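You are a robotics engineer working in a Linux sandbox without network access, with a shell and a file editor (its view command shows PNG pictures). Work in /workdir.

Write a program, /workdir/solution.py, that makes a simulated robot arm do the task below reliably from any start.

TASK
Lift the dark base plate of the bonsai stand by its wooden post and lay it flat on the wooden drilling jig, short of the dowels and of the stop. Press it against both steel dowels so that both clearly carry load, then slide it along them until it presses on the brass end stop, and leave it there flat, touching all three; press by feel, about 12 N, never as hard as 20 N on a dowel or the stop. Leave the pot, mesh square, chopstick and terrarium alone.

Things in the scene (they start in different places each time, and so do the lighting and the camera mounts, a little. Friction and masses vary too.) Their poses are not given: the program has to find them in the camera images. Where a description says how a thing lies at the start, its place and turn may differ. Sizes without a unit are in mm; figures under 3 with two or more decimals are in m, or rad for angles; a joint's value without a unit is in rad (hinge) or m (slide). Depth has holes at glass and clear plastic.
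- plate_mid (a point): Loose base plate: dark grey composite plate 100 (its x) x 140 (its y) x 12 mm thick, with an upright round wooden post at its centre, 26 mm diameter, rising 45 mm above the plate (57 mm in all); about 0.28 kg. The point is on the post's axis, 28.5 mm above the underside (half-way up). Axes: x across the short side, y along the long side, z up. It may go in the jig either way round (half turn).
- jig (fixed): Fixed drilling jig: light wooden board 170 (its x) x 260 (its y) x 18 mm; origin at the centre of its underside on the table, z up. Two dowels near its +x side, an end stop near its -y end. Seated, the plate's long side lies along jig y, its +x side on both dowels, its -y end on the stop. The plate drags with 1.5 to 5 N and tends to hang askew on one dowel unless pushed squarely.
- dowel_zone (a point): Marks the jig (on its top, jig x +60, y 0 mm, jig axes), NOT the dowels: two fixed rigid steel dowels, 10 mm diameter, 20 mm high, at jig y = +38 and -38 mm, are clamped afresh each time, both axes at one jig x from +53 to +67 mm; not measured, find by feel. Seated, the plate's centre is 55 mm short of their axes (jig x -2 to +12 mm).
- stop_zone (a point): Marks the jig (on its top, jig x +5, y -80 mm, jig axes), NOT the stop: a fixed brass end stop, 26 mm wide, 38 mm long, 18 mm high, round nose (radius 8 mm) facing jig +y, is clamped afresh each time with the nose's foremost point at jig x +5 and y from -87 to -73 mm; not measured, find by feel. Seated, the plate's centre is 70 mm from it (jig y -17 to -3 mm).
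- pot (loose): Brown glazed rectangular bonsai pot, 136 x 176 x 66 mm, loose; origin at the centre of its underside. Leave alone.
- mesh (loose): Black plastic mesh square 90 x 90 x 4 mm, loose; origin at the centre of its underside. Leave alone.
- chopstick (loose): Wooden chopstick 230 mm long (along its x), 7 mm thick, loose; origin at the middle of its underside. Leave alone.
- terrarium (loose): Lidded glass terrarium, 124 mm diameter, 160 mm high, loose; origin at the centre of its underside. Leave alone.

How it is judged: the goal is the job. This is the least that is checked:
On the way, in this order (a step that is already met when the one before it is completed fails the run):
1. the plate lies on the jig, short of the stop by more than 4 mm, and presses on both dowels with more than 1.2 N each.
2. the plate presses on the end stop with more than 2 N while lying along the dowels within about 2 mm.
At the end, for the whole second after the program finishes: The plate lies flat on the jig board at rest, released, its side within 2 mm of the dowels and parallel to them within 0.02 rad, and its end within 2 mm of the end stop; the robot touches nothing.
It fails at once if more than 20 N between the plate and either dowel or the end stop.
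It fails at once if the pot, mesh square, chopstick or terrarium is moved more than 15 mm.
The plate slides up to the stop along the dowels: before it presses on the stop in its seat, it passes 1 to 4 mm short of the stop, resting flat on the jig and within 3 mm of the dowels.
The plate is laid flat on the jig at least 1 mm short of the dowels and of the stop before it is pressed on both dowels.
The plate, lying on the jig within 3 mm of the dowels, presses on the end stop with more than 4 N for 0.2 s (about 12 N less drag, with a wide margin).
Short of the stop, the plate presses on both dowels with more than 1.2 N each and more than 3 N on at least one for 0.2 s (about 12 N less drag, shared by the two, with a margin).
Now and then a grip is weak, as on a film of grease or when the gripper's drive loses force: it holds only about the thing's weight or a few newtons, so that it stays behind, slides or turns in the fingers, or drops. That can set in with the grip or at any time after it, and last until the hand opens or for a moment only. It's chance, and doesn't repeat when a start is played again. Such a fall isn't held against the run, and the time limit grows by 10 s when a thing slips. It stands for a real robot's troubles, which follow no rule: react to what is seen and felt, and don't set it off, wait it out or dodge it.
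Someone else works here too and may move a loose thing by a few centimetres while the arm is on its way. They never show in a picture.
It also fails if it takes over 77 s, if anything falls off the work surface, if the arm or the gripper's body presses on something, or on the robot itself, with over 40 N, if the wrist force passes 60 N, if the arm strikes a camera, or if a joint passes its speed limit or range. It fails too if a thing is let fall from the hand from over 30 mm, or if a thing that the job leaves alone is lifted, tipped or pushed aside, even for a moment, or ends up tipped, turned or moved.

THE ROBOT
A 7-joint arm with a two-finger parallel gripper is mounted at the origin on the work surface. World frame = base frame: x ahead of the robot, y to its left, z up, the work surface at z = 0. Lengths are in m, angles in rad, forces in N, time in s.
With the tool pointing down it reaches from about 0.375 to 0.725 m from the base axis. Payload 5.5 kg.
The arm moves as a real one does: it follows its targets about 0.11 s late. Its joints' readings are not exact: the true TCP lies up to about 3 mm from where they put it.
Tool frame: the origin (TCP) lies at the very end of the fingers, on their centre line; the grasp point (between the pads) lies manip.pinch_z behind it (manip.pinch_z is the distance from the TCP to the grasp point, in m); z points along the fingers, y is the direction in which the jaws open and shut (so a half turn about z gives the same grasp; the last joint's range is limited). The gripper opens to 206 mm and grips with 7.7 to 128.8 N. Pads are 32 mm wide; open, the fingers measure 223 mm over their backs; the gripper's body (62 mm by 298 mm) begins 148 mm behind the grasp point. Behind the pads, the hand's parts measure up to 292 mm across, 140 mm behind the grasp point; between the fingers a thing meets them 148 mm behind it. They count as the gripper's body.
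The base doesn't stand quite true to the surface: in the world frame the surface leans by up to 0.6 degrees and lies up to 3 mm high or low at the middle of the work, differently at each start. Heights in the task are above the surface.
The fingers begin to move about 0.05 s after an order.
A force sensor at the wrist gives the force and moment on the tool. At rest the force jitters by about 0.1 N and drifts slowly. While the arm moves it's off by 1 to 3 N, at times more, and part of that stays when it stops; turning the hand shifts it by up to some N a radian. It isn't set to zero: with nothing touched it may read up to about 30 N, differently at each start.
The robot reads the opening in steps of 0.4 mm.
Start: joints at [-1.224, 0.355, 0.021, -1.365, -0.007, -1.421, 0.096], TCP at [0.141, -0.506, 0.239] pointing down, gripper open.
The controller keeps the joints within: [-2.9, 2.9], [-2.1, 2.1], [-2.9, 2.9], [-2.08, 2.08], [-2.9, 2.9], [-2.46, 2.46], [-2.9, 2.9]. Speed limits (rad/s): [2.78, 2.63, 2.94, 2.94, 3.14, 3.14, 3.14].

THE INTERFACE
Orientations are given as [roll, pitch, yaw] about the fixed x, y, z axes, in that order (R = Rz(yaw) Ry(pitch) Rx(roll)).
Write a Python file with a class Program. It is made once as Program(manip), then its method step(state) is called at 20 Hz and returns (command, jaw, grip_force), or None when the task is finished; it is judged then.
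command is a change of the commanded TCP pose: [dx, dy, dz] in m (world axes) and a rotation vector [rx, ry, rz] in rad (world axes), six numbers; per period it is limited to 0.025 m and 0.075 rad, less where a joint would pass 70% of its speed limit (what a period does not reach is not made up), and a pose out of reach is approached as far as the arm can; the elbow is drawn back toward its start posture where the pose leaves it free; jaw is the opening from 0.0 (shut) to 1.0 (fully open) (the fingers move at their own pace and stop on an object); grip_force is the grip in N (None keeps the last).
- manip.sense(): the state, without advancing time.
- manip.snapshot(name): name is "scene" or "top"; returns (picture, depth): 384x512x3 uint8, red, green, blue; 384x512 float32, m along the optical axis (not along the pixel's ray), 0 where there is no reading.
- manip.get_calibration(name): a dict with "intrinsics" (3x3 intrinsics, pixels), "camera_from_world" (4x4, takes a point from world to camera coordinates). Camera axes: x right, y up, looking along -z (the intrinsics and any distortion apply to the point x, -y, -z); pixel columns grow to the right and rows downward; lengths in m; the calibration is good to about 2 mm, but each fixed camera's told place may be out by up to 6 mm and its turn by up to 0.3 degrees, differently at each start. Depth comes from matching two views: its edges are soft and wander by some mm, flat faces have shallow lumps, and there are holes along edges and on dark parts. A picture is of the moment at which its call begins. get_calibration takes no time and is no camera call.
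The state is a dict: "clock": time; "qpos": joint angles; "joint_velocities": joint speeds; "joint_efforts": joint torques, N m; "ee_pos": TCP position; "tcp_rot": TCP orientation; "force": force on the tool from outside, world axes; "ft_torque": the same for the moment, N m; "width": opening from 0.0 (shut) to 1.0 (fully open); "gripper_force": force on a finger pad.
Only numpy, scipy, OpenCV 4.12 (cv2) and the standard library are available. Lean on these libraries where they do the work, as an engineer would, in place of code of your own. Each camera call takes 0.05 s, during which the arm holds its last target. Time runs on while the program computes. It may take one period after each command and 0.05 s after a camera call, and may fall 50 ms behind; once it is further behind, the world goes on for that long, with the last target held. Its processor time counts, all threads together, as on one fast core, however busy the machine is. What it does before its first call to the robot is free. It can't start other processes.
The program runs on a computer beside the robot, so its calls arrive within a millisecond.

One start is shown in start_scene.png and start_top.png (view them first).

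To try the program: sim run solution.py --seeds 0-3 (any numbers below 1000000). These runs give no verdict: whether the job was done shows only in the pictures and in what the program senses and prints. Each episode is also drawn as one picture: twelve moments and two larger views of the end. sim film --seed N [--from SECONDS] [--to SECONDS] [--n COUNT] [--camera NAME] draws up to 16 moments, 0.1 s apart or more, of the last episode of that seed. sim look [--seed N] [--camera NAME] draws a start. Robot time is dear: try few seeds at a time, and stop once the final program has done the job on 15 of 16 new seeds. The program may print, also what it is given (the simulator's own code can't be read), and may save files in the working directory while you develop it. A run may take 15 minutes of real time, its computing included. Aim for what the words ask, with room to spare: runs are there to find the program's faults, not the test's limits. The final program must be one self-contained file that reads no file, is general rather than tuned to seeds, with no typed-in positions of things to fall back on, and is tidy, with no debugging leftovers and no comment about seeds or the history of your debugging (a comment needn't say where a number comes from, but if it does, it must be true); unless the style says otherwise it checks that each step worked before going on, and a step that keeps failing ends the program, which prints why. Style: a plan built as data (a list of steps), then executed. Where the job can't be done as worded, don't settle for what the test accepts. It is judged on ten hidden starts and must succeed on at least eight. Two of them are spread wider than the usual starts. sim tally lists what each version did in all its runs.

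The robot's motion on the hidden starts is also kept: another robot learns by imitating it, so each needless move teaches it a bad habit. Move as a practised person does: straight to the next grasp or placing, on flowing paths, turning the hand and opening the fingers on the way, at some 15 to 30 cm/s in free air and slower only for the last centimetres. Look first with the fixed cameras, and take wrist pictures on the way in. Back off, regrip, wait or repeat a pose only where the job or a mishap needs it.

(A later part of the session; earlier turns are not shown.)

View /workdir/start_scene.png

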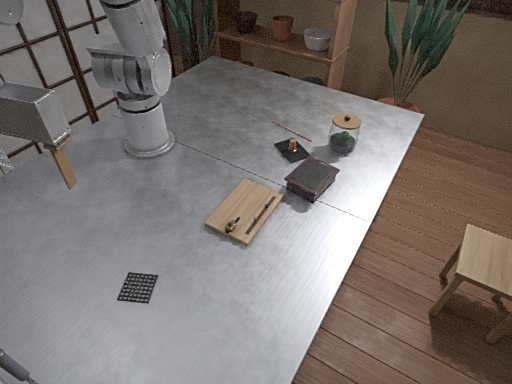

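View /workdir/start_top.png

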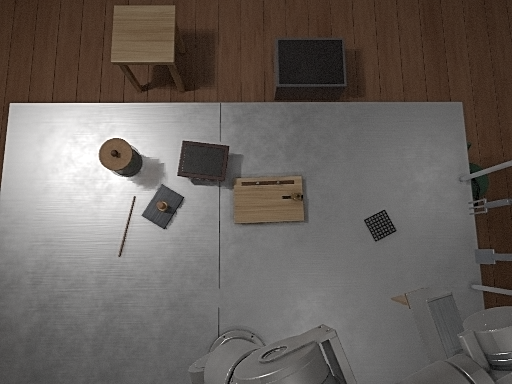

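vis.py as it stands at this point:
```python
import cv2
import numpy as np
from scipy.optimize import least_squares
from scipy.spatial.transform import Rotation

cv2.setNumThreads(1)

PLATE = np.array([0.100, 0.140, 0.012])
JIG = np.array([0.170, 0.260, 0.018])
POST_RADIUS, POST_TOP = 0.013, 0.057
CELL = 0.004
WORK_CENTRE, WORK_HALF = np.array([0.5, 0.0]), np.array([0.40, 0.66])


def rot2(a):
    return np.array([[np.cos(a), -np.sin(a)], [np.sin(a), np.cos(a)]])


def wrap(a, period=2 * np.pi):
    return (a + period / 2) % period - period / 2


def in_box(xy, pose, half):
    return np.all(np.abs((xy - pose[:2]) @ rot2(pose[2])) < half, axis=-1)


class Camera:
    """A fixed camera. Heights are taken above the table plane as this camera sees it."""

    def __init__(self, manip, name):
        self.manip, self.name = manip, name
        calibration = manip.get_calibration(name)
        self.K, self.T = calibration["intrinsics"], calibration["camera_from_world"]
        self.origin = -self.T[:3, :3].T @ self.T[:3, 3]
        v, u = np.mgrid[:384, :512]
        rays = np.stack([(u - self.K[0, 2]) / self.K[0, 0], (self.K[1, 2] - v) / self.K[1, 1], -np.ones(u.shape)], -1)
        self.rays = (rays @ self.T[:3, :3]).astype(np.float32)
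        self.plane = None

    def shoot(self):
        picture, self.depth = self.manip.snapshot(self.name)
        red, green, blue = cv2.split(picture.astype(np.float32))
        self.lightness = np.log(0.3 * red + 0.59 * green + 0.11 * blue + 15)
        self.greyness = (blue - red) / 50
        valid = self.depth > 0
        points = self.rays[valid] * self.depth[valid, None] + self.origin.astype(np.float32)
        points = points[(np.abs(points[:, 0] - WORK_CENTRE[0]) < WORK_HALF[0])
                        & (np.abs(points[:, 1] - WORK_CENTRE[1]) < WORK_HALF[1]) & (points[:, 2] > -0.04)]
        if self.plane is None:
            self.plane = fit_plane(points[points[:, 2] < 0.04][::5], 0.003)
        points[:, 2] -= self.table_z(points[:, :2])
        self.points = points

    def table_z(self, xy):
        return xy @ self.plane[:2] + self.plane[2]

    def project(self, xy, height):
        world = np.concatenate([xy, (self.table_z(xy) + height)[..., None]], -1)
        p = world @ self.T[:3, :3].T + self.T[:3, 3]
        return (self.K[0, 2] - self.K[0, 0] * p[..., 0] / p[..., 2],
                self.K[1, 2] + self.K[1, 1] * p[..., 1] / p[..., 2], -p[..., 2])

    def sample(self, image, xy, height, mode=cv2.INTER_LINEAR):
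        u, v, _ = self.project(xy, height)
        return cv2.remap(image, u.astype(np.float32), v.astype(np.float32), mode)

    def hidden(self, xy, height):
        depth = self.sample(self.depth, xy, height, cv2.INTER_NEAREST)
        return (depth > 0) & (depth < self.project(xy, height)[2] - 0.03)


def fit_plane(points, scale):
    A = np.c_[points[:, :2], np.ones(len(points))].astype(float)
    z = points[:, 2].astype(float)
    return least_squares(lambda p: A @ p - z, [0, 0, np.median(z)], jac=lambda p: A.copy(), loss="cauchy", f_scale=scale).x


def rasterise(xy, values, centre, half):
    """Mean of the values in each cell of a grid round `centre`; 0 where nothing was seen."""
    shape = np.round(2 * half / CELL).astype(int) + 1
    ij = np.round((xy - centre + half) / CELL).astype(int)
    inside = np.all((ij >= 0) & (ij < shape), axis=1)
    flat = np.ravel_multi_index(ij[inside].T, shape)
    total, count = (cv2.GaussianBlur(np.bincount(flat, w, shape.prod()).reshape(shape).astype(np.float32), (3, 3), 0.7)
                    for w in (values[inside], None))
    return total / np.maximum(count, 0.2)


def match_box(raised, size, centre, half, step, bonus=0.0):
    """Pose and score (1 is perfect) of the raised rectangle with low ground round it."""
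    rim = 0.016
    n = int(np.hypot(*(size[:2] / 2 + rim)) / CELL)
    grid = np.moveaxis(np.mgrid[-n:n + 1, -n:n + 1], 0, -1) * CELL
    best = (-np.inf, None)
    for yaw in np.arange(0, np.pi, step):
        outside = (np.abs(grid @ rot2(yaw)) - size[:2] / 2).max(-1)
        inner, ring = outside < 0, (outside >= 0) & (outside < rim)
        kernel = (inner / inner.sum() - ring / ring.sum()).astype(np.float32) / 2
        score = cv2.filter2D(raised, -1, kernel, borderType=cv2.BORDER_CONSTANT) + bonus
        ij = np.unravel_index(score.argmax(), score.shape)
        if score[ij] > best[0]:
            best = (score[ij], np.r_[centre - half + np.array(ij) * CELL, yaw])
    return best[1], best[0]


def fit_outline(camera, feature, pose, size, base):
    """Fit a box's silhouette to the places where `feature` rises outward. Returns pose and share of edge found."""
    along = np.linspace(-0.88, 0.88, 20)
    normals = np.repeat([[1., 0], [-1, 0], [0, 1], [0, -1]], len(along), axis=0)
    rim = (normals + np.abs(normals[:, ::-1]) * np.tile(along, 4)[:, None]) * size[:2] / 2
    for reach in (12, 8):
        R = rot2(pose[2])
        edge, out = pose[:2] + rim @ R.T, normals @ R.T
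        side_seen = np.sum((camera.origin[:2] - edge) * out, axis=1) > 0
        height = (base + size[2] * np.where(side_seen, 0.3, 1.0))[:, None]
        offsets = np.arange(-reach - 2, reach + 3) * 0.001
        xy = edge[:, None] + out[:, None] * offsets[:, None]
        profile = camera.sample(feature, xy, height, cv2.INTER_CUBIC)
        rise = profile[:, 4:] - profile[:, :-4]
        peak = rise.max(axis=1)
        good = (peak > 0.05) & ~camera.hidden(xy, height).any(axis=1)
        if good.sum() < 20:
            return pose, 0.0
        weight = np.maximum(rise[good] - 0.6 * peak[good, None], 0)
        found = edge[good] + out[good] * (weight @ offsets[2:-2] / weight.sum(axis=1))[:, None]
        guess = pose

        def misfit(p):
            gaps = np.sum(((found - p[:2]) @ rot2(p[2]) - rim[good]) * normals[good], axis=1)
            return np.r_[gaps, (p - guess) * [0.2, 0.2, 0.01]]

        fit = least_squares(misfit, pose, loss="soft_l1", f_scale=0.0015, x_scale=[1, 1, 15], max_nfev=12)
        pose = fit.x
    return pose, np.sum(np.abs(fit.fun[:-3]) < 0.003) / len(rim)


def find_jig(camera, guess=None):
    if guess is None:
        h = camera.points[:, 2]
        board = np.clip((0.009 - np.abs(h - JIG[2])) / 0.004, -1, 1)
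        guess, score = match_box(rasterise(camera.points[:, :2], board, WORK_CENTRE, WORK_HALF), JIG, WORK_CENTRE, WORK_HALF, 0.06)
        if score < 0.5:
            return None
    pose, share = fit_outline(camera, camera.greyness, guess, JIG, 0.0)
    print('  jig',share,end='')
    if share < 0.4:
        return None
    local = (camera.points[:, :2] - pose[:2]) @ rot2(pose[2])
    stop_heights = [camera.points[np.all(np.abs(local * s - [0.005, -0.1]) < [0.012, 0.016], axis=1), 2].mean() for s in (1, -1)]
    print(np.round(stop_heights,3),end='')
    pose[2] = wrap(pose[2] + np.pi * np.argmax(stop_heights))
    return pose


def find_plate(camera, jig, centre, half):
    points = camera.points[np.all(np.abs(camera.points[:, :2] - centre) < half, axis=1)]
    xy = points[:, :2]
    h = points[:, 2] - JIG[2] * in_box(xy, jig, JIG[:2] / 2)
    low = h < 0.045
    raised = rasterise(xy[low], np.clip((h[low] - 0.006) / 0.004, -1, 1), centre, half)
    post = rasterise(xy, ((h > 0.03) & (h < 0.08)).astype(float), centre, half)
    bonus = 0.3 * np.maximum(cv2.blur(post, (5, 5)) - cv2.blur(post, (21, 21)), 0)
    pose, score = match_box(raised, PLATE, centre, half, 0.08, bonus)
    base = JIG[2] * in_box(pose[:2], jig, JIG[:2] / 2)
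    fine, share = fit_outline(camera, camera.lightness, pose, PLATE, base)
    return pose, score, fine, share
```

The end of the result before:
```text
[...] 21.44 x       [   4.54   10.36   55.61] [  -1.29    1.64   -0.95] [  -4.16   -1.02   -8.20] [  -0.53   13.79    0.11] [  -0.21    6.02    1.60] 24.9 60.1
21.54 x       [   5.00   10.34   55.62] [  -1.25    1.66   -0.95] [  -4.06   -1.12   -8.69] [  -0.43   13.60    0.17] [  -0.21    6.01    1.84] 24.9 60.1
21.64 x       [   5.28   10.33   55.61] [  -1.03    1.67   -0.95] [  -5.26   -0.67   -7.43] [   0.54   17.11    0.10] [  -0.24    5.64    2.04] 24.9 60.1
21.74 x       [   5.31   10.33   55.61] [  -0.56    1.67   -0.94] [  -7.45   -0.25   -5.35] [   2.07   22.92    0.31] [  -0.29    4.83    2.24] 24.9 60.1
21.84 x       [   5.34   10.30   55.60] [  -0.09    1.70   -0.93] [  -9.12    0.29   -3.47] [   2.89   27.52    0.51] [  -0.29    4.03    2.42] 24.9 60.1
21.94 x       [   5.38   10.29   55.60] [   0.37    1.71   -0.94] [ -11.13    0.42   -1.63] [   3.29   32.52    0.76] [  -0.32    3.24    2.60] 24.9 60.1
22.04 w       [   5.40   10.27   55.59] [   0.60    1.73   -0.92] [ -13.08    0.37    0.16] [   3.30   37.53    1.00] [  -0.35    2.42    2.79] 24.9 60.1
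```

```bash
cd /workdir; cat > t3.py <<'E'
import pickle,sys
from vis import *
np.set_printoptions(precision=4,suppress=True,linewidth=200)
def load(fn):
    f=open(fn,'rb');d={}
    while 1:
        try: k,v=pickle.load(f)
        except Exception: return d
        d.setdefault(k,[]).append(v)
d=load('logs/e.pkl');jig=d['log'][-1]['jig']
class M:
    def get_calibration(s,n): return d['cal'][0][n]
    def snapshot(s,n): return s.p[n]
m=M();cams=[Camera(m,n) for n in('top','scene')];rows=[]
for tag,st,m.p in d['pic']:
    r=[]
    for c in cams:
        c.shoot();ctr=np.array([.65,.254]) if st['ee_pos'][1]>0 else st['ee_pos'][:2]
        print(tag,st['ee_pos'],c.name,find_plate(c,jig,ctr,np.array([.15,.15])))
        u,v,_=c.project(ctr[None],0.03);u=int(u[0]);v=int(v[0])
        h=(c.rays*c.depth[...,None]+c.origin)[...,2]
        hh=cv2.applyColorMap(np.clip((h)/.12*255,0,255).astype(np.uint8),cv2.COLORMAP_TURBO);hh[c.depth==0]=0
        r+=[m.p[c.name][0][v-45:v+45,u-55:u+55,::-1],hh[v-45:v+45,u-55:u+55]]
    rows.append(np.hstack(r))
cv2.imwrite('t.png',cv2.resize(np.vstack(rows),None,fx=3.5,fy=3.5,interpolation=cv2.INTER_NEAREST))
E
python3 t3.py
```

View /workdir/t.png

```text
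a [0.6518 0.1067 0.1301] top (array([0.504, 0.332, 1.6  ]), np.float32(0.17084941), array([0.504, 0.332, 1.6  ]), 0.0)
a [0.6518 0.1067 0.1301] scene (array([0.644, 0.256, 1.92 ]), np.float32(0.5487288), array([0.6483, 0.2511, 1.966 ]), np.float64(0.45))
a [0.6507 0.2541 0.0909] top (array([0.648, 0.256, 1.92 ]), np.float32(0.5762084), array([0.6535, 0.2582, 1.9851]), np.float64(0.5875))
a [0.6507 0.2541 0.0909] scene (array([0.644, 0.252, 1.92 ]), np.float32(0.6338903), array([0.65  , 0.2517, 1.9881]), np.float64(0.825))
w [0.6499 0.2535 0.0396] top (array([0.652, 0.256, 2.   ]), np.float32(0.50628585), array([0.6535, 0.2583, 1.9697]), np.float64(0.475))
w [0.6499 0.2535 0.0396] scene (array([0.644, 0.252, 1.92 ]), np.float32(0.5167246), array([0.6501, 0.2516, 1.9811]), np.float64(0.8125))
carry [ 0.5328 -0.2263  0.1025] top (array([ 0.5108, -0.3003,  1.44  ]), np.float32(0.16211723), array([ 0.5041, -0.3051,  1.5426]), np.float64(0.1875))
carry [ 0.5328 -0.2263  0.1025] scene (array([ 0.5108, -0.2763,  0.72  ]), np.float32(0.3255893), array([ 0.5114, -0.2734,  0.7696]), np.float64(0.2875))
w [ 0.5327 -0.23    0.0557] top (array([ 0.5027, -0.284 ,  0.88  ]), np.float32(0.16178977), array([ 0.4962, -0.2758,  0.8686]), np.float64(0.15))
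w [ 0.5327 -0.23    0.0557] scene (array([ 0.5307, -0.236 ,  2.8   ]), np.float32(0.6050932), array([ 0.5337, -0.2389,  2.8274]), np.float64(0.7125))
```

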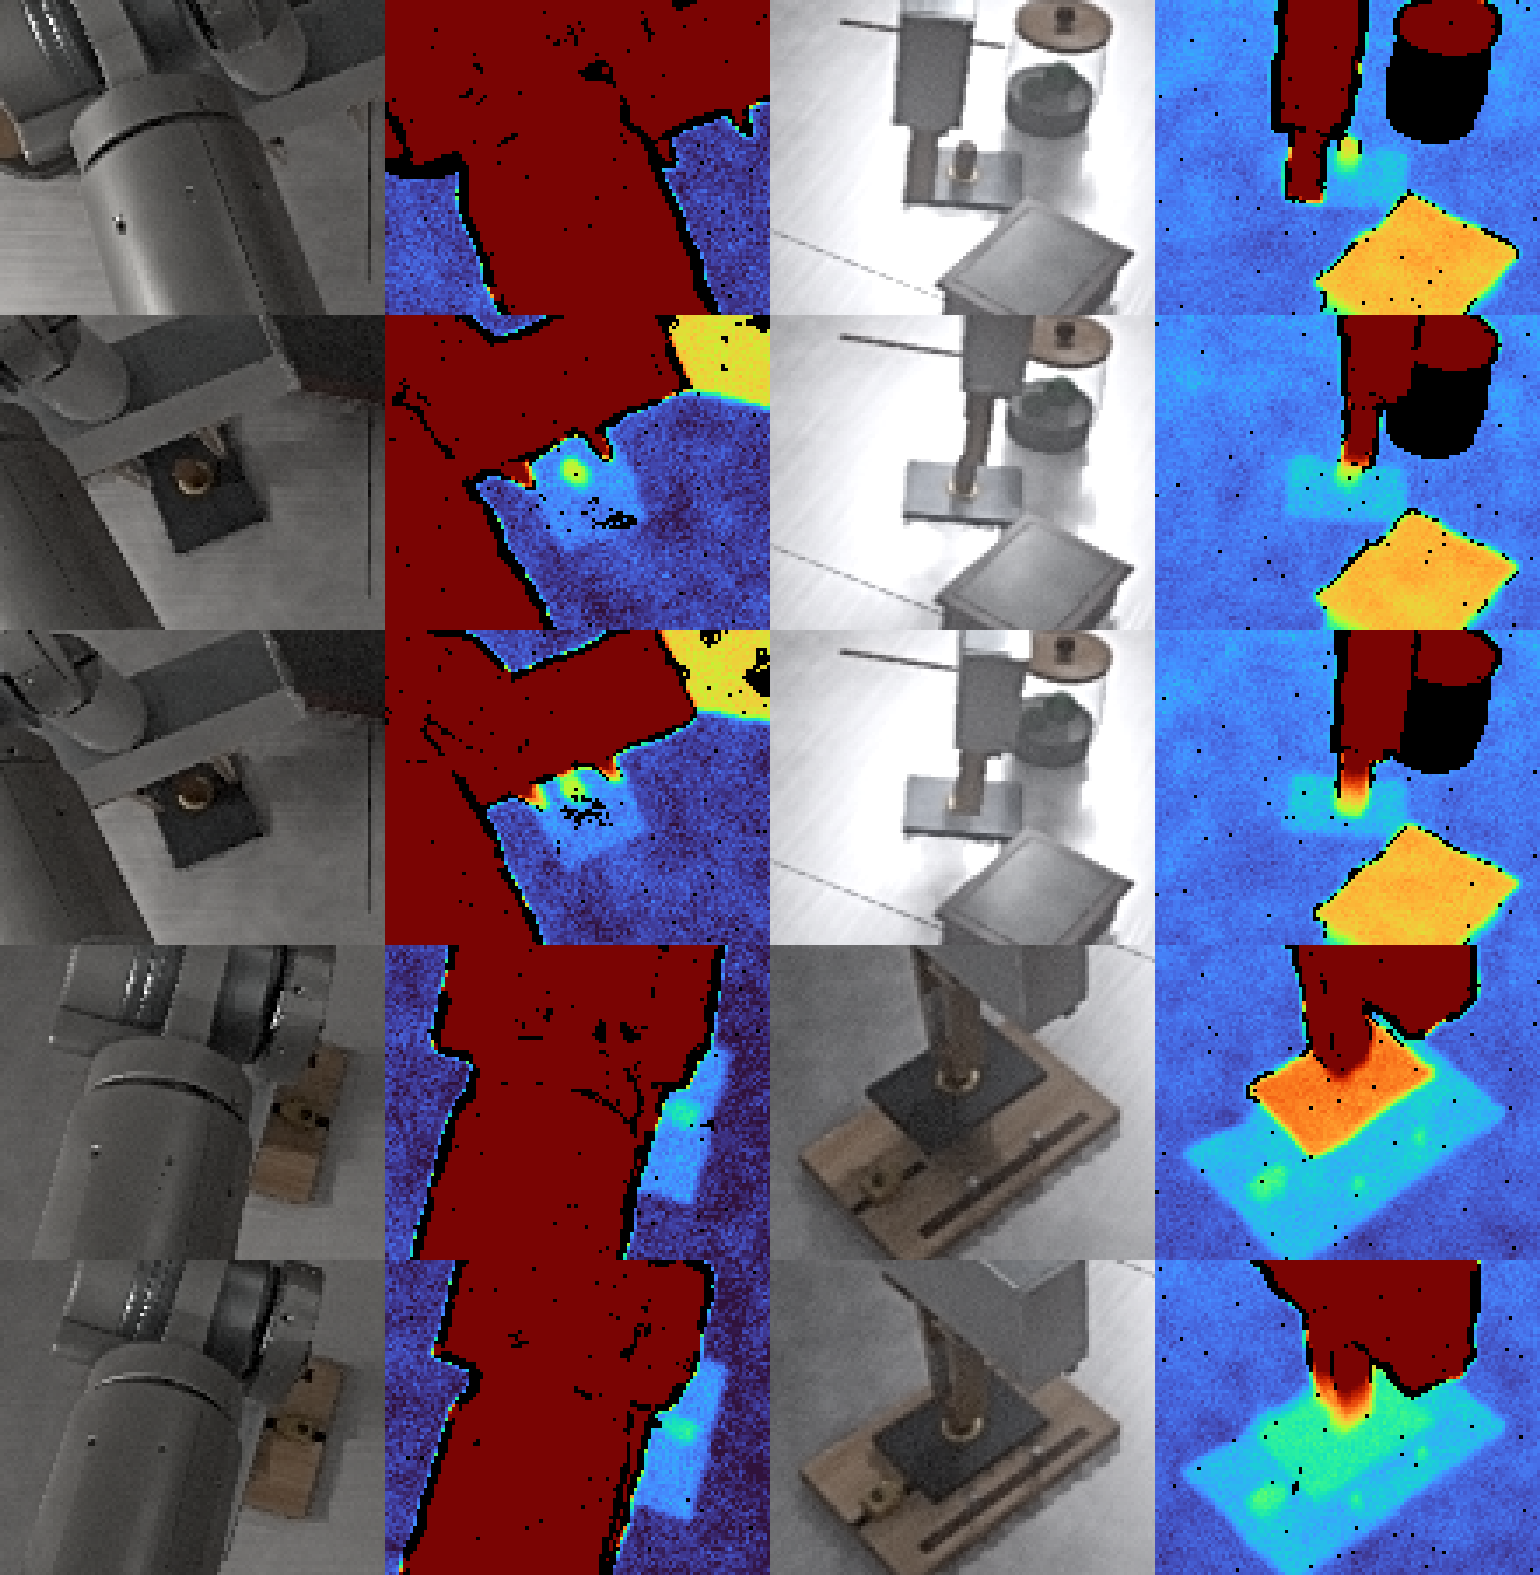

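```bash
cd /workdir; cat > solution.py <<'E'
"""Seat the bonsai stand's base plate in the drilling jig.

The two fixed cameras find the plate and the jig; the dowels and the end stop are found by feel.
The job is the list PLAN near the end of this file. Each step checks its own outcome and raises
Mishap if it did not work, whereupon RECOVERY is run and the job is taken up again.
Units: m, rad, N, s.
"""
from collections import Counter, deque, namedtuple
from functools import lru_cache

import cv2
import numpy as np
from scipy.optimize import least_squares
from scipy.spatial.transform import Rotation

cv2.setNumThreads(1)

# The things
PLATE = (0.100, 0.140, 0.012)
JIG = (0.170, 0.260, 0.018)
POST_TOP = 0.057
STOP_BODY = (0.005, -0.100)                         # jig x, y of a spot that the stop always covers
SEAT = np.array([[-0.002, -0.017], [0.012, -0.003]])  # least and most jig x, y of the seated plate
LAY_AT = np.array([-0.014, 0.011])                  # jig x, y well short of the dowels and the stop

# The robot
PERIOD = 0.05
FULL_OPENING = 0.206
SENSOR_TO_TCP = 0.25
WRIST_RANGE = 2.6
INNER_REACH = 0.39
UP = np.array([0.0, 0.0, 1.0])

# Moving and gripping
SPEED, ACCELERATION, TURN_RATE = 0.28, 0.55, 1.2
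GRASP_HEIGHT = 0.026                                # fingertips above the plate's underside
CARRY_HEIGHT = 0.070                                # plate's underside above the table
LANDING_GAP = 0.005                                 # felt for, below this
WIDE_OPENING, NARROW_OPENING = 0.086, 0.056
POST_WIDTH = (0.024, 0.028)
CARRY_GRIP, PRESS_GRIP = 20.0, 40.0
BUMP = 10.0

# Pressing
REST_FORCE, PRESS_FORCE, GUIDE_FORCE, PARTING_FORCE = 6.0, 12.0, 7.0, 3.0
LEAST_NET_FORCE, MOST_FORCE = 8.5, 15.0

# Looking
CELL = 0.004
WORK_CENTRE, WORK_HALF = np.array([0.5, 0.0]), np.array([0.40, 0.66])
NEAR = np.array([0.16, 0.16])

MAX_TRIES = 4


class Mishap(Exception):
    """A step did not work."""


def rot2(angle):
    return np.array([[np.cos(angle), -np.sin(angle)], [np.sin(angle), np.cos(angle)]])


def wrap(angle, period=2 * np.pi):
    return (angle + period / 2) % period - period / 2


def local(xy, pose):
    """Points in the frame of a planar pose (x, y, yaw)."""
    return (xy - pose[:2]) @ rot2(pose[2])


def beyond(xy, pose, size):
    """How far points lie outside a rectangle; negative inside."""
    return (np.abs(local(xy, pose)) - np.array(size[:2]) / 2).max(axis=-1)


def lying(yaw, slope):
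    """Orientation of a thing that lies on a plane of this slope."""
    return Rotation.from_rotvec([slope[1], -slope[0], 0.0]) * Rotation.from_euler("z", yaw)


def yaw_of(rotation):
    return rotation.as_euler("xyz")[2]


def deadband(value, width):
    return value - np.clip(value, -width, width)


# ---------------------------------------------------------------- seeing

# The plate's planar pose, and the height of its underside and its slope relative to the table.
Sighting = namedtuple("Sighting", "pose height slope")


def fit_plane(points):
    """Robust (a, b, c) of z = a x + b y + c."""
    A = np.c_[points[:, :2], np.ones(len(points))].astype(float)
    z = points[:, 2].astype(float)
    return least_squares(lambda p: A @ p - z, [0, 0, np.median(z)], jac=lambda p: A.copy(),
                         loss="cauchy", f_scale=0.004).x


def rasterise(xy, values, centre, half):
    """Mean of the values in each cell of a grid round `centre`; 0 where nothing was seen."""
    shape = np.round(2 * half / CELL).astype(int) + 1
    ij = np.round((xy - centre + half) / CELL).astype(int)
    inside = np.all((ij >= 0) & (ij < shape), axis=1)
    cells = np.ravel_multi_index(ij[inside].T, shape)
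    total, count = (np.bincount(cells, weights, shape.prod()).reshape(shape).astype(np.float32)
                    for weights in (values[inside], None))
    return cv2.GaussianBlur(total, (3, 3), 0.7) / np.maximum(cv2.GaussianBlur(count, (3, 3), 0.7), 0.2)


@lru_cache
def box_kernels(size):
    """Templates, one per yaw, of a rectangle that stands out from a rim of ground round it."""
    rim = 0.016
    n = int(np.hypot(size[0] / 2 + rim, size[1] / 2 + rim) / CELL)
    grid = np.moveaxis(np.mgrid[-n:n + 1, -n:n + 1], 0, -1) * CELL
    kernels = []
    for yaw in np.linspace(0, np.pi, 36, endpoint=False):
        gap = beyond(grid, np.array([0, 0, yaw]), size)
        inner, ring = gap < 0, (gap >= 0) & (gap < rim)
        kernels.append((yaw, (inner / inner.sum() - ring / ring.sum()).astype(np.float32) / 2))
    return kernels


def match_box(raised, size, centre, half):
    """Rough pose and score (1 is perfect) of a rectangle in a map of +1 (on it) and -1 (off it)."""
    best, pose = -np.inf, None
    for yaw, kernel in box_kernels(size):
        _, score, _, (j, i) = cv2.minMaxLoc(cv2.filter2D(raised, -1, kernel, borderType=cv2.BORDER_CONSTANT))
        if score > best:
            best, pose = score, np.r_[centre - half + np.array([i, j]) * CELL, yaw]
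    return pose, best


class Camera:
    """A fixed camera. Heights are taken above the table as this camera sees it."""

    def __init__(self, manip, name):
        self.manip, self.name = manip, name
        calibration = manip.get_calibration(name)
        self.K, self.T = calibration["intrinsics"], calibration["camera_from_world"]
        self.origin = -self.T[:3, :3].T @ self.T[:3, 3]
        v, u = np.mgrid[:384, :512]
        rays = np.dstack([(u - self.K[0, 2]) / self.K[0, 0], (self.K[1, 2] - v) / self.K[1, 1], -np.ones(u.shape)])
        self.rays = (rays @ self.T[:3, :3]).astype(np.float32)
        self.table = self.points = self.depth = self.lightness = self.greyness = None

    def shift(self, xy):
        """Correct the camera's told place so that all it sees moves by xy."""
        self.origin = self.origin + np.r_[xy, 0.0]
        self.table[2] -= self.table[:2] @ xy
        self.points[:, :2] += xy

    def shoot(self):
        picture, self.depth = self.manip.snapshot(self.name)
        picture = picture.astype(np.float32)
        self.lightness = np.log(cv2.cvtColor(picture, cv2.COLOR_RGB2GRAY) + 15)
        self.greyness = (picture[..., 2] - picture[..., 0]) / 50
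        points = self.rays * self.depth[..., None] + self.origin.astype(np.float32)
        points = points[(self.depth > 0) & (points[..., 2] > -0.04) & (points[..., 2] < 0.22)
                        & (np.abs(points[..., 0] - WORK_CENTRE[0]) < WORK_HALF[0])
                        & (np.abs(points[..., 1] - WORK_CENTRE[1]) < WORK_HALF[1])]
        if self.table is None:
            self.table = fit_plane(points[points[:, 2] < 0.04][::7])
        points[:, 2] -= self.table_z(points[:, :2])
        self.points = points

    def table_z(self, xy):
        return xy @ self.table[:2] + self.table[2]

    def sample(self, image, xy, height):
        """An image's values at a grid of points, the points' depths, and the depths seen there."""
        p = (np.dstack([xy, self.table_z(xy) + height]) - self.origin) @ self.T[:3, :3].T
        u = (self.K[0, 2] - self.K[0, 0] * p[..., 0] / p[..., 2]).astype(np.float32)
        v = (self.K[1, 2] + self.K[1, 1] * p[..., 1] / p[..., 2]).astype(np.float32)
        return cv2.remap(image, u, v, cv2.INTER_CUBIC), -p[..., 2], cv2.remap(self.depth, u, v, cv2.INTER_NEAREST)

    def fit_outline(self, image, pose, size, top, side, slope=(0.0, 0.0)):
        """Fit a box's silhouette to where `image` rises outward: the pose, and the share of edge found.

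        `top` is the height of its top face; where a side faces the camera, the edge shows `side` lower.
        """
        along = np.linspace(-0.88, 0.88, 20)
        normals = np.repeat([[1.0, 0], [-1, 0], [0, 1], [0, -1]], len(along), axis=0)
        rim = (normals + np.abs(normals[:, ::-1]) * np.tile(along, 4)[:, None]) * size[:2] / 2
        for reach in (12, 8):
            edge, out = pose[:2] + rim @ rot2(pose[2]).T, normals @ rot2(pose[2]).T
            facing = np.sum((self.origin[:2] - edge) * out, axis=1) > 0
            height = top + (edge - pose[:2]) @ slope - side * facing
            offsets = np.arange(-reach - 2, reach + 3) * 0.001
            profile, depth, seen = self.sample(image, edge[:, None] + out[:, None] * offsets[:, None], height[:, None])
            rise = profile[:, 4:] - profile[:, :-4]
            peak = rise.max(axis=1)
            good = (peak > 0.05) & ~((seen > 0) & (seen < depth - 0.03)).any(axis=1)
            if good.sum() < 20:
                return pose, 0.0
            weight = np.maximum(rise[good] - 0.6 * peak[good, None], 0)
            found = edge[good] + out[good] * (weight @ offsets[2:-2] / weight.sum(axis=1))[:, None]

            def misfit(p, guess=pose):
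                gaps = np.sum((local(found, p) - rim[good]) * normals[good], axis=1)
                return np.r_[gaps, (p - guess) * [0.2, 0.2, 0.01]]

            fit = least_squares(misfit, pose, loss="soft_l1", f_scale=0.0015, x_scale=[1, 1, 15], max_nfev=8)
            pose = fit.x
        return pose, np.sum(np.abs(fit.fun[:-3]) < 0.003) / len(rim)

    def find_jig(self, centre, half):
        """The jig's planar pose, or None."""
        xy, h = self.points[:, :2], self.points[:, 2]
        board = rasterise(xy, np.clip((0.009 - np.abs(h - JIG[2])) / 0.004, -1, 1), centre, half)
        pose, score = match_box(board, JIG, centre, half)
        pose, share = self.fit_outline(self.greyness, pose, JIG, JIG[2], 0.7 * JIG[2])
        if score < 0.45 or share < 0.45:
            return None
        on_jig = local(xy, pose)
        ends = [h[np.all(np.abs(sign * on_jig - STOP_BODY) < 0.013, axis=1)] for sign in (1, -1)]
        stop_end = np.argmax([end.mean() if len(end) else JIG[2] + 0.005 for end in ends])
        return np.r_[pose[:2], wrap(pose[2] + np.pi * stop_end)]

    def find_plate(self, jig, centre, half, held=False):
        """A Sighting of the plate, or None. It may lie on the table, on the jig, askew, or be held."""
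        points = self.points[np.all(np.abs(self.points[:, :2] - centre) < half, axis=1)]
        h = points[:, 2] - JIG[2] * (beyond(points[:, :2], jig, JIG) < 0)
        low = h < (CARRY_HEIGHT + 0.025 if held else 0.045)
        points, h = points[low], h[low]
        raised = rasterise(points[:, :2], np.clip((h - 0.006) / 0.004, -1, 1), centre, half)
        pose, score = match_box(raised, PLATE, centre, half)
        face = points[(beyond(points[:, :2], pose, PLATE) < -0.01) & (h > 0.002)] - np.r_[pose[:2], 0.0]
        face = face[np.hypot(face[:, 0], face[:, 1]) > 0.028]
        if score < 0.36 or len(face) < 40:
            return None
        plane = fit_plane(face)
        slope, height = plane[:2], plane[2] - PLATE[2]
        if np.linalg.norm(slope) < 0.07:
            slope = np.zeros(2)
            if not held:
                height = min((0.0, JIG[2]), key=lambda support: abs(support - height))
        pose, share = self.fit_outline(self.lightness, pose, PLATE, height + PLATE[2], PLATE[2], slope)
        return Sighting(pose, height, slope) if share > 0.35 else None

    def find_obstacles(self, *ignored):
        """Points (x, y, height) on tall things, leaving out what is near the ignored places."""
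        tall = self.points[(self.points[:, 2] > 0.05) & (self.points[:, 2] < 0.19)]
        for xy in ignored:
            tall = tall[np.linalg.norm(tall[:, :2] - xy, axis=1) > 0.07]
        _, first, count = np.unique(np.round(tall / 0.012) @ [1e6, 1e3, 1], return_index=True, return_counts=True)
        return tall[first[count >= 3]]


# ---------------------------------------------------------------- moving

class Path:
    """A way through corner points with the corners rounded, and the hand's turn along it.

    The first `rise` and the last `fall` metres are straight and free of turning.
    """

    def __init__(self, corners, rotations, rise=0.0, fall=0.0):
        corners = np.array(corners)
        legs = np.diff(corners, axis=0)
        lengths = np.linalg.norm(legs, axis=1) + 1e-9
        cuts = np.minimum(lengths / 2, 0.14)
        for leg, straight in ((0, rise), (-1, fall)):
            if straight:
                cuts[leg] = max(lengths[leg] - straight, 0.0)
        cuts = legs * (cuts / lengths)[:, None]
        t = np.linspace(0, 1, 60)[:, None]
        bends = [corner - (1 - t) ** 2 * before + t ** 2 * after
                 for corner, before, after in zip(corners[1:-1], cuts, cuts[1:])]
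        line = np.vstack([corners[0], *bends, corners[-1]])
        run = np.r_[0, np.cumsum(np.linalg.norm(np.diff(line, axis=0), axis=1) + 1e-9)]
        self.s = np.linspace(0, run[-1], 20 + int(run[-1] / 0.003))
        self.points = np.column_stack([np.interp(self.s, run, axis) for axis in line.T])
        span = (rise, run[-1] - fall) if run[-1] > rise + fall + 0.005 else (0, run[-1])
        u = np.interp(self.s, span, (0, 1))
        self.turned = u * u * (3 - 2 * u)
        self.start_rotation, self.turn = rotations[0], (rotations[1] * rotations[0].inv()).as_rotvec()

    def rotation(self, turned):
        return Rotation.from_rotvec(np.multiply.outer(turned, self.turn)) * self.start_rotation

    def schedule(self, start_speed, end_speed):
        """Position and orientation for each period, within the limits of speed and acceleration."""
        ds = self.s[1]
        bend = np.linalg.norm(np.gradient(np.gradient(self.points, ds, axis=0), ds, axis=0), axis=1)
        twist = np.gradient(self.turned, ds) * np.linalg.norm(self.turn)
        limit = np.minimum.reduce([np.sqrt(ACCELERATION / (bend + 1e-6)), TURN_RATE / (twist + 1e-6),
                                   np.minimum(SPEED, max(end_speed, 0.012) + 2.5 * (self.s[-1] - self.s))])
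        limit[0], limit[-1] = start_speed, end_speed
        speed = np.sqrt(np.min(limit ** 2 + 2 * ACCELERATION * np.abs(self.s[:, None] - self.s), axis=1))
        times = np.r_[0, np.cumsum(2 * ds / (speed[1:] + speed[:-1]))]
        ticks = np.arange(PERIOD, times[-1] + PERIOD, PERIOD)
        points = np.column_stack([np.interp(ticks, times, axis) for axis in self.points.T])
        return zip(points, self.rotation(np.interp(ticks, times, self.turned)))


def arch(start, goal, rotations, top, rise, fall, axis=UP):
    """Path up to the height `top`, across (round the robot's base if need be), and down along `axis`."""
    corners = [start]
    if start[2] < top - 0.01:
        corners.append(np.r_[start[:2], top])
    else:
        rise = 0.0
    above = goal + axis * (top - goal[2]) / axis[2]
    middle = (corners[-1] + above) / 2
    radius = np.linalg.norm(middle[:2])
    if radius < INNER_REACH and np.linalg.norm(above - corners[-1]) > 0.3:
        corners.append(np.r_[middle[:2] * (INNER_REACH + 0.06) / radius, middle[2]])
    return Path(corners + [above, goal], rotations, rise, fall)


def is_clear(path, obstacles, footprint, hang):
    """Whether a box that reaches `hang` below the TCP keeps off the obstacles between the path's ends."""
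    poses = np.c_[path.points[:, :2], path.rotation(path.turned).as_euler("xyz")[:, 2]]
    at_ends = np.minimum(*(beyond(obstacles[:, :2], poses[end], footprint) for end in (0, -1)))
    margin = np.minimum(0.025, at_ends - 0.004)
    return not any(np.any((beyond(obstacles[:, :2], pose, footprint) < margin) & (obstacles[:, 2] + 0.02 > z - hang))
                   for pose, z in zip(poses[::5], path.points[::5, 2]))


class Arm:
    """The commanded pose and gripper setting, and what the robot senses."""

    def __init__(self, state):
        self.wrenches, self.trail = deque(maxlen=10), deque(maxlen=5)
        self.update(state)
        self.opening, self.grip = FULL_OPENING, CARRY_GRIP
        self.velocity = np.zeros(3)
        self.resync()

    def update(self, state):
        self.clock, self.tcp = state["clock"], np.array(state["ee_pos"])
        self.tcp_rotation = Rotation.from_euler("xyz", state["tcp_rot"])
        self.width, self.squeeze = state["width"] * FULL_OPENING, state["gripper_force"]
        self.wrench = np.r_[state["force"], state["ft_torque"]]
        self.wrenches.append(self.wrench)
        self.trail.append(self.tcp)

    def resync(self):
        """Take the pose that the arm has as the commanded one."""
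        self.position, self.rotation = self.sent = self.tcp, self.tcp_rotation

    def command(self):
        move, turn = self.position - self.sent[0], (self.rotation * self.sent[1].inv()).as_rotvec()
        self.sent, self.velocity = (self.position, self.rotation), move / PERIOD
        return np.r_[move, turn], self.opening / FULL_OPENING, self.grip

    def nudge(self, velocity, spin=(0.0, 0.0, 0.0)):
        self.position = self.position + np.asarray(velocity) * PERIOD
        self.rotation = Rotation.from_rotvec(np.asarray(spin) * PERIOD) * self.rotation

    def follow(self, path, end_speed=0.0):
        for self.position, self.rotation in path.schedule(np.linalg.norm(self.velocity), end_speed):
            yield

    def brake(self):
        while np.linalg.norm(self.velocity) > 0.03:
            self.nudge(self.velocity * [0.65, 0.65, 0.3])
            yield

    def wait_for(self, condition, timeout):
        deadline = self.clock + timeout
        while not condition() and self.clock < deadline:
            yield
        return condition()

    def usual_wrench(self):
        return np.median(self.wrenches, axis=0)

    def bumped(self):
        return np.linalg.norm((self.wrench - self.usual_wrench())[:3]) > BUMP

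    def measured_velocity(self):
        return (self.trail[-1] - self.trail[0]) / (PERIOD * (len(self.trail) - 1))

    def holds_post(self):
        return POST_WIDTH[0] < self.width < POST_WIDTH[1]


# ---------------------------------------------------------------- the job

class Job:
    """What is known of the scene, and the steps. Each step is a generator that yields once per period."""

    def __init__(self, manip, cameras, arm):
        self.manip, self.arm = manip, arm
        self.top, self.scene = cameras
        self.jig = self.jig_axes = self.table = self.obstacles = None
        self.plate = None                   # latest Sighting
        self.hold = None                    # the plate's position and orientation in the tool frame
        self.tare = self.rest_z = None
        self.weak_periods = 0
        self.laid = self.squared = self.in_place = False

    # Geometry

    def point(self, xy, height):
        return np.r_[xy, self.table[:2] @ xy + self.table[2] + height]

    def frame(self, sighting):
        """World position (centre of the underside) and orientation of a sighted plate."""
        return self.point(sighting.pose[:2], sighting.height), lying(sighting.pose[2], self.table[:2] + sighting.slope)

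    def hold_of(self, sighting):
        position, rotation = self.frame(sighting)
        to_tool = self.arm.tcp_rotation.inv()
        return to_tool.apply(position - self.arm.tcp), to_tool * rotation

    def held_centre(self):
        return self.arm.tcp + self.arm.tcp_rotation.apply(self.hold[0])

    def grasp_yaw(self):
        """Jaws across the plate's short side, whichever way round takes least turning to here and to the jig."""
        now = yaw_of(self.arm.rotation)
        options = [(now + wrap(self.plate.pose[2] + np.pi / 2 - now, np.pi) + k * np.pi) for k in (0, 1, -1)]

        def cost(yaw):
            final = yaw + wrap(self.jig[2] - self.plate.pose[2], np.pi)
            strain = sum(max(abs(np.arctan2(at[1], at[0]) - angle) - WRIST_RANGE, 0)
                         for at, angle in ((self.plate.pose, yaw), (self.jig, final)))
            return abs(yaw - now) + 100 * (strain + max(abs(yaw - now) - 3.0, 0))

        return min(options, key=cost)

    def laying_pose(self):
        """The hand's pose that has the plate flat just above the jig."""
        yaw = yaw_of(self.arm.tcp_rotation * self.hold[1])
        position, rotation = self.frame(Sighting(
            np.r_[self.jig[:2] + rot2(self.jig[2]) @ LAY_AT, yaw + wrap(self.jig[2] - yaw, np.pi)],
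            JIG[2] + LANDING_GAP, 0.0))
        hand = rotation * self.hold[1].inv()
        return position - hand.apply(self.hold[0]), hand

    def clear_arch(self, goal, rotation, top, footprint, hang, **shape):
        """The lowest arch from `top` up that clears the obstacles."""
        for extra in np.arange(0, 0.17, 0.03):
            path = arch(self.arm.position, goal, (self.arm.rotation, rotation), top + extra, **shape)
            if is_clear(path, self.obstacles, footprint, hang):
                break
        return path

    def look_for_plate(self, centre, half, held=False):
        for camera in (self.scene,) if held else (self.scene, self.top):
            camera.shoot()
            self.arm.update(self.manip.sense()) if False else None
            sighting = camera.find_plate(self.jig, centre, half, held)
            if sighting:
                return sighting
        return None

    # Feeling

    def feel(self):
        """Force on the plate, and moment about the centre of its underside, in jig axes."""
        force, moment = np.split(self.arm.wrench - self.tare, 2)
        lever = self.arm.tcp_rotation.apply(self.hold[0] + SENSOR_TO_TCP * UP)
        return self.jig_axes.inv().apply([force, moment - np.cross(lever, force)])

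    def off_square(self):
        """Moment about the middle between the dowels: zero when they share the load evenly."""
        force, moment = self.feel()
        return moment[2] - np.cross([PLATE[0] / 4, -local(self.held_centre()[:2], self.jig)[1], 0.0], force)[2]

    def comply(self, push_x=None, push_y=None):
        """One period of force control: rest flat on the board, and push toward dowels (+x) and stop (-y)."""
        force, moment = self.feel()
        error = np.array([0.0 if push_x is None else push_x + force[0],
                          0.0 if push_y is None else force[1] - push_y, force[2] - REST_FORCE])
        velocity = np.clip(error * ([0.35, 0.35, 0.25] + np.abs(error) * [0.05, 0.04, 0.01]), -8, 8) / 1000
        tipping = deadband(moment[:2], 0.5 * max(force[2], REST_FORCE) * np.array([PLATE[1], PLATE[0]]) / 2)
        askew = 0.0 if push_x is None else deadband(self.off_square(), 0.03)
        spin = np.r_[np.clip(0.03 * tipping, -0.015, 0.015), np.clip(askew * (0.04 + 0.25 * abs(askew)), -0.06, 0.06)]
        self.arm.nudge(*self.jig_axes.apply([velocity, spin]))

    def check_grip(self):
        self.weak_periods = self.weak_periods + 1 if self.arm.squeeze < 0.4 * CARRY_GRIP else 0
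        if not self.arm.holds_post():
            raise Mishap("the post has slipped out of the fingers")
        if self.weak_periods > 5:
            raise Mishap("the gripper has lost its force")
        if self.arm.tcp[2] < self.rest_z - 0.003:
            raise Mishap("the fingers slide down the post")

    def push_home(self, axis, name):
        """Push along jig +x (axis 0) or -y (axis 1) until the plate stands firm under the full force."""
        arm, sign = self.arm, (1, -1)[axis]
        farthest = (SEAT[1, 0], SEAT[0, 1])[axis]
        drags, firm, deadline = [], 0, arm.clock + 14.0
        while firm < 10:
            self.check_grip()
            if sign * (local(self.held_centre()[:2], self.jig)[axis] - farthest) > 0.014:
                raise Mishap(f"the hand went past where the {name} can be")
            if arm.clock > deadline:
                raise Mishap(f"the plate does not settle against the {name}")
            push = -self.feel()[0][:2] * (1, -1)
            speed = sign * self.jig_axes.inv().apply(arm.measured_velocity())[axis]
            if speed > 0.003:
                drags.append(push[axis])
            target = np.clip(np.median(drags or [0.0]) + LEAST_NET_FORCE, PRESS_FORCE, MOST_FORCE)
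            square = abs(self.off_square()) < 0.018 * push[0] if axis == 0 else push[0] > GUIDE_FORCE / 2
            firm = firm + 1 if push[axis] > target - 2.0 and speed < 0.001 and square else 0
            self.comply(*((target, None), (GUIDE_FORCE, target))[axis])
            yield

    def touch_down(self, speed, depth):
        """Lower the held plate until it touches something."""
        floor = self.arm.position[2] - depth
        while (self.arm.wrench - self.tare)[2] < 2.0:
            if self.arm.position[2] < floor or not self.arm.holds_post():
                return False
            self.arm.nudge(-speed * UP)
            yield
        self.arm.position = self.arm.position + 0.1 * speed * UP    # take back the arm's lag
        return True

    # Steps

    def survey(self):
        """Find the jig and the plate with both cameras, and split the difference between the two."""
        yield
        cameras = self.top, self.scene
        self.top.shoot()
        self.scene.shoot()
        from_top = self.top.find_jig(WORK_CENTRE, WORK_HALF)
        from_scene = self.scene.find_jig(*((WORK_CENTRE, WORK_HALF) if from_top is None else (from_top[:2], 1.3 * NEAR)))
        views = [(camera, pose) for camera, pose in zip(cameras, (from_top, from_scene)) if pose is not None]
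        if not views:
            raise Mishap("the jig is not to be seen")
        first = views[0][1]
        self.jig = first + np.mean([wrap(pose - first, np.pi) for _, pose in views], axis=0)
        for camera, pose in views:
            camera.shift(self.jig[:2] - pose[:2])
        # The cameras tell the table's lean well, but its height less well than z = 0 does.
        self.table = np.mean([camera.table for camera in cameras], axis=0)
        self.table[2] -= 0.85 * self.point(WORK_CENTRE, 0.0)[2]
        self.jig_axes = lying(self.jig[2], self.table[:2])
        self.plate = (self.top.find_plate(self.jig, WORK_CENTRE, WORK_HALF)
                      or self.scene.find_plate(self.jig, WORK_CENTRE, WORK_HALF))
        if self.plate is None:
            raise Mishap("the plate is not to be seen")
        self.obstacles = self.top.find_obstacles(self.plate.pose[:2])

    def reach(self):
        """Bring the open fingers round the post, with a last look on the way down in case it was moved."""
        arm = self.arm
        arm.opening = NARROW_OPENING if self.plate.height > JIG[2] / 2 else WIDE_OPENING
        yaw, looked, moved = self.grasp_yaw(), False, True
        while moved:
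            moved = False
            position, rotation = self.frame(self.plate)
            axis = rotation.apply(UP)
            goal = position + GRASP_HEIGHT * axis
            hand = lying(yaw, self.table[:2] + self.plate.slope) * Rotation.from_euler("x", np.pi)
            distance = np.linalg.norm(np.cross(goal - arm.position, axis))
            if distance < 0.012 and (arm.position - position) @ axis < POST_TOP + 0.01:
                path = Path([arm.position, goal], (arm.rotation, hand))
            else:
                top = position[2] + POST_TOP + np.clip(distance / 2, 0.03, 0.09)
                path = self.clear_arch(goal, hand, top, (0.04, 0.11), 0.0, rise=0.04, fall=0.045, axis=axis)
            looked = looked or distance < 0.08
            for _ in arm.follow(path):
                yield
                if arm.bumped():
                    raise Mishap("the fingers met something on the way")
                if not looked and np.linalg.norm(arm.tcp[:2] - goal[:2]) < 0.045:
                    looked = True
                    sighting = self.look_for_plate(self.plate.pose[:2], NEAR)
                    self.obstacles = np.vstack([self.obstacles, self.scene.find_obstacles(goal[:2], arm.tcp[:2])])
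                    if sighting:
                        moved = np.linalg.norm(sighting.pose[:2] - self.plate.pose[:2]) > 0.005
                        self.plate = sighting if moved else self.plate._replace(pose=np.r_[
                            self.plate.pose[:2], sighting.pose[2]])
                    if moved:
                        break
        if not (yield from arm.wait_for(lambda: np.linalg.norm(arm.tcp - goal) < 0.004, 0.6)):
            arm.resync()
            yield from arm.follow(Path([arm.position, goal], (arm.rotation, hand)))
            if np.linalg.norm(arm.tcp - goal) > 0.008:
                raise Mishap("the post is out of reach")

    def grip(self):
        arm = self.arm
        arm.opening, arm.grip = 0.0, CARRY_GRIP
        firm = yield from arm.wait_for(lambda: arm.width < POST_WIDTH[1] and arm.squeeze > 0.7 * arm.grip, 0.8)
        yield
        if not arm.holds_post():
            raise Mishap("the fingers missed the post")
        if not firm:
            raise Mishap("the gripper has no force")
        offset, rotation = self.hold_of(self.plate)
        self.hold = offset * UP, rotation
        self.rest_z = arm.tcp[2]

    def carry(self):
        """Carry the plate to just above the jig, with a look on the way down at how it hangs in the hand."""
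        arm = self.arm
        self.laid = self.squared = False
        self.rest_z, looked, slipped = None, False, True
        while slipped:
            slipped = False
            goal, hand = self.laying_pose()
            hang = self.hold[0][2]
            if looked:
                top = max(arm.position[2], goal[2])
                path = arch(arm.position, goal, (arm.rotation, hand), top, 0.0, (top - goal[2]) / 2)
            else:
                top = max(self.point(goal[:2], CARRY_HEIGHT)[2], self.held_centre()[2] + 0.04) + hang
                path = self.clear_arch(goal, hand, top, PLATE[1::-1], hang, rise=0.028, fall=0.02)
            for _ in arm.follow(path, end_speed=0.005):
                yield
                if not arm.holds_post():
                    raise Mishap("the post has slipped out of the fingers")
                near = np.linalg.norm(arm.tcp[:2] - goal[:2])
                if arm.bumped() and path.points[0, 2] + 0.01 < arm.tcp[2] and near > 0.01:
                    raise Mishap("the plate met something on the way")
                if looked and arm.bumped():
                    return
                if not looked and near < 0.04 and arm.velocity[2] < 0 and arm.tcp[2] < goal[2] + 0.055:
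                    looked = True
                    sighting = self.look_for_plate(arm.tcp[:2], NEAR, held=True)
                    slipped = sighting is not None and self.revise_hold(sighting)
                    if slipped:
                        break

    def revise_hold(self, sighting):
        """Adopt what the camera shows if the plate is clearly not where it was gripped."""
        offset, rotation = self.hold_of(sighting)
        shift, turn = offset - self.hold[0], wrap(yaw_of(self.hold[1].inv() * rotation), np.pi)
        if np.linalg.norm(shift[:2]) < 0.007 and shift[2] < 0.004 and abs(turn) < 0.05:
            return False
        self.hold = offset, self.hold[1] * Rotation.from_euler("z", turn)
        return True

    def lay_down(self):
        arm = self.arm
        self.tare = arm.usual_wrench()
        expected = self.laying_pose()[0][2] - LANDING_GAP
        if not (yield from self.touch_down(0.005, LANDING_GAP + 0.012)):
            raise Mishap("the board was not felt under the plate")
        self.rest_z = arm.tcp[2]
        if self.rest_z > expected + 0.013:
            raise Mishap("the plate came down on a dowel or the stop")
        flat, deadline = 0, arm.clock + 2.5
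        while flat < 3 and arm.clock < deadline:
            self.check_grip()
            force, moment = self.feel()
            borne = np.all(np.abs(moment[:2]) < 0.4 * force[2] * np.array([PLATE[1], PLATE[0]]))
            flat = flat + 1 if borne and REST_FORCE / 2 < force[2] < 2 * REST_FORCE else 0
            self.comply()
            yield
        self.laid = True

    def press_on_dowels(self):
        self.arm.grip = PRESS_GRIP
        yield from self.push_home(0, "dowels")
        self.squared = True

    def slide_to_stop(self):
        yield from self.push_home(1, "stop")

    def release(self):
        """Ease off, so that the arm does not spring forward, open, and rise clear of the post."""
        arm = self.arm
        deadline = arm.clock + 0.8
        while arm.clock < deadline and np.abs(self.feel()[0][:2]).max() > 2 * PARTING_FORCE:
            self.comply(PARTING_FORCE, PARTING_FORCE)
            yield
        yield from self.let_go()
        yield from arm.follow(Path([arm.position, arm.position + POST_TOP * UP], (arm.rotation, arm.rotation)))

    def inspect(self):
        sighting = self.look_for_plate(self.arm.tcp[:2], NEAR)
        yield
        if sighting is None:
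            print("The plate was felt to be seated, but the cameras cannot confirm it.")
        elif not self.lies_within(sighting, SEAT[0] - 0.005, SEAT[1] + 0.005, 0.05):
            raise Mishap("the plate is not in its seat")

    def lies_within(self, sighting, least, most, turn):
        at = local(sighting.pose[:2], self.jig)
        return bool(sighting.height == JIG[2] and np.all((least < at) & (at < most))
                    and abs(wrap(sighting.pose[2] - self.jig[2], np.pi)) < turn)

    def let_go(self):
        """Open the hand, having first set the plate down if it still hangs in it."""
        arm = self.arm
        if arm.bumped():
            arm.position = arm.tcp + 0.002 * UP
            yield
            arm.velocity = np.zeros(3)
        yield from arm.brake()
        if self.hold and self.rest_z is None and arm.holds_post():
            self.tare = arm.usual_wrench()
            yield from self.touch_down(0.015, arm.tcp[2])
        self.hold = None
        arm.opening = max(NARROW_OPENING, arm.width)
        if not (yield from arm.wait_for(lambda: arm.width > NARROW_OPENING - 0.006, 1.0)):
            raise Mishap("the hand does not open")

    def find_again(self):
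        """Look where the plate has got to; only if the arm hides it, draw aside for a better view."""
        arm = self.arm
        yield from arm.wait_for(lambda: np.linalg.norm(arm.measured_velocity()) < 0.01, 0.5)
        self.tare = arm.usual_wrench()
        self.tare[2] -= PLATE_WEIGHT
        sighting = self.look_for_plate(arm.tcp[:2], 1.4 * NEAR)
        if sighting is None:
            aside = np.r_[rot2(-0.8 * np.sign(arm.tcp[1] + 0.2)) @ arm.tcp[:2], 0.25]
            aside[:2] *= 0.48 / np.linalg.norm(aside[:2])
            yield from arm.follow(arch(arm.position, aside, (arm.rotation, arm.rotation), aside[2], 0.05, 0.0))
            sighting = self.look_for_plate(WORK_CENTRE, WORK_HALF)
        if sighting is None:
            raise Mishap("the plate is not to be seen")
        if np.linalg.norm(sighting.slope) > 0.45:
            raise Mishap("the plate leans too steeply to be gripped")
        self.plate = sighting
        # A plate that was laid down properly and still lies there need not be lifted again.
        least_y = SEAT[0, 1] - 0.005 if self.squared else SEAT[1, 1] + 0.008
        self.in_place = self.laid and self.lies_within(sighting, (-0.03, least_y), (SEAT[1, 0] + 0.005, 0.022), 0.12)


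PLATE_WEIGHT = 2.7

Step = namedtuple("Step", "name action needed", defaults=(lambda job: True,))

PLAN = [
    Step("survey", Job.survey, lambda job: job.plate is None),
    Step("reach for the post", Job.reach),
    Step("grip the post", Job.grip),
    Step("carry to the jig", Job.carry, lambda job: not job.in_place),
    Step("lay flat", Job.lay_down, lambda job: not job.in_place),
    Step("press on the dowels", Job.press_on_dowels),
    Step("slide to the stop", Job.slide_to_stop),
    Step("release", Job.release),
    Step("inspect", Job.inspect),
]

RECOVERY = [
    Step("let go", Job.let_go, lambda job: job.plate is not None),
    Step("find the plate again", Job.find_again, lambda job: job.plate is not None),
]


def execute(job):
    queue, failures = deque(PLAN), Counter()
    while queue:
        step = queue.popleft()
        try:
            if step.needed(job):
                job.step = step.name
                yield from step.action(job)
        except Mishap as mishap:
            failures[step.name] += 1
            print(f"{job.arm.clock:.1f} s, {step.name}: {mishap}.")
            if failures[step.name] >= MAX_TRIES:
                print(f"Giving up: '{step.name}' failed {MAX_TRIES} times.")
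                return
            queue = deque(RECOVERY + PLAN)
    print("The plate is seated against both dowels and the stop.")


class Program:
    def __init__(self, manip):
        box_kernels(PLATE)
        box_kernels(JIG)
        self.manip = manip
        self.cameras = Camera(manip, "top"), Camera(manip, "scene")
        self.job = self.script = None

    def step(self, state):
        if self.job is None:
            self.job = Job(self.manip, self.cameras, Arm(state))
            self.script = execute(self.job)
        self.job.arm.update(state)
        for _ in self.script:
            return self.job.arm.command()
        return None
E
sed -i '/if False else None/d' solution.py
cat > devtail.py <<'E'

import pickle, os, time
np.set_printoptions(precision=4,suppress=True,linewidth=200)
_P=Program
_fp=Camera.find_plate; _sh=Camera.shoot; _mb=match_box; _fo=Camera.fit_outline; Q={}
def match_box(*a):
    r=_mb(*a);Q['score']=r[1];return r
def fo(*a):
    r=_fo(*a);Q['share']=r[1];return r
Camera.fit_outline=fo
def fp(s,jig,c,h,held=False):
    Q['share']=-1;r=_fp(s,jig,c,h,held);j=Q['P'].job
    x=''
    if r:
        x='%s h %.4f sl %s injig %s %.3f'%(r.pose,r.height,r.slope,local(r.pose[:2],jig),wrap(r.pose[2]-jig[2],np.pi))
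        if held: o,R=j.hold_of(r);x+=' dhold %s %.3f'%(o-j.hold[0],wrap(yaw_of(j.hold[1].inv()*R),np.pi))
    print('  %.2f look %s sc %.2f sh %.2f %s'%(j.arm.clock,s.name,Q['score'],Q['share'],x));return r
Camera.find_plate=fp
class Program(_P):
    def __init__(s,m):
        super().__init__(m);s.f=None;Q['P']=s
    def step(s,st):
        if s.f is None:
            n='%d'%(time.time()*1000%1e9);s.f=open('/workdir/logs/%s.pkl'%n,'wb');print('log',n)
        r=super().step(st);j=s.job
        l=dict(st,cmd=j.arm.position,cR=j.arm.rotation.as_rotvec(),tag=j.step,jig=j.jig,table=j.table,plate=None if j.plate is None else tuple(j.plate))
        if j.hold and j.tare is not None: l.update(feel=j.feel(),sq=j.off_square(),tilt=(j.jig_axes.inv()*j.arm.tcp_rotation*j.hold[1]).as_matrix(),at=local(j.held_centre()[:2],j.jig))
        pickle.dump(('log',l),s.f);s.f.flush()
        return r
E
cat > pl.py <<'E'
import pickle,sys,numpy as np
from scipy.spatial.transform import Rotation as Ro
np.set_printoptions(precision=2,suppress=True,linewidth=220,formatter={'float':lambda x:'%6.1f'%x})
def load(fn):
    f=open('logs/%s.pkl'%fn,'rb');d=[]
    while 1:
        try: d.append(pickle.load(f)[1])
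        except Exception: return d
if __name__=='__main__':
  d=load(sys.argv[1]);j=d[-1]['jig'];R=Ro.from_euler('z',j[2]).as_matrix();o=np.r_[j[:2],0]
  t0,t1,k=float(sys.argv[2]),float(sys.argv[3]),int(sys.argv[4])
  for l in d[::k]:
    if t0<=l['clock']<=t1:
        x=(l['force']@R,)
        if 'feel' in l: T=l['tilt'];x=(l['feel'][0],l['feel'][1]*100,'sq%5.1f'%(l['sq']*100),np.array([-T[1,2],T[0,2],np.arctan(T[1,0]/T[0,0])])*1e3)
        print('%5.2f %-5s'%(l['clock'],l['tag'][:5]),(l['ee_pos']-o)@R*1e3,(l['cmd']-l['ee_pos'])@R*1e3,*x,'%.1f %.0f'%(l['width']*206,l['gripper_force']))
E
cat solution.py devtail.py > dev.py; sim run dev.py --seeds 2
```

```text
seed 2: ran (22.07 s, 0.27 s of it while the program computed)
  peaks (forces smoothed over 0.04 s; joint_speed as a share of its limit): {'wrist_N': 23.73, 'joint_speed': 0.27}; upsets: ['plate was moved 19 mm at 3.7 s']
  printed:
    log 222292982
      0.05 look top sc 0.73 sh 1.00 [0.532  0.3132 3.0243] h 0.0000 sl [0. 0.] injig [-0.1779  0.4504] 0.128
      3.97 look scene sc 0.65 sh 0.36 [0.5497 0.3045 3.0473] h 0.0013 sl [-0.0608  0.0388] injig [-0.1587  0.4463] 0.151
      7.97 look scene sc 0.37 sh 0.41 [ 0.5817 -0.1166  2.8888] h 0.0662 sl [0. 0.] injig [-0.0251  0.0456] -0.007 dhold [-0.0036 -0.0037  0.0007] -0.006
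      20.67 look scene sc 0.56 sh 0.60 [ 0.6025 -0.177   2.8624] h 0.0180 sl [0. 0.] injig [ 0.0098 -0.0079] -0.033
    The plate is seated against both dowels and the stop.
seed 2 drawn, picture: /workdir/pics/film_15_2.png
1 run
```

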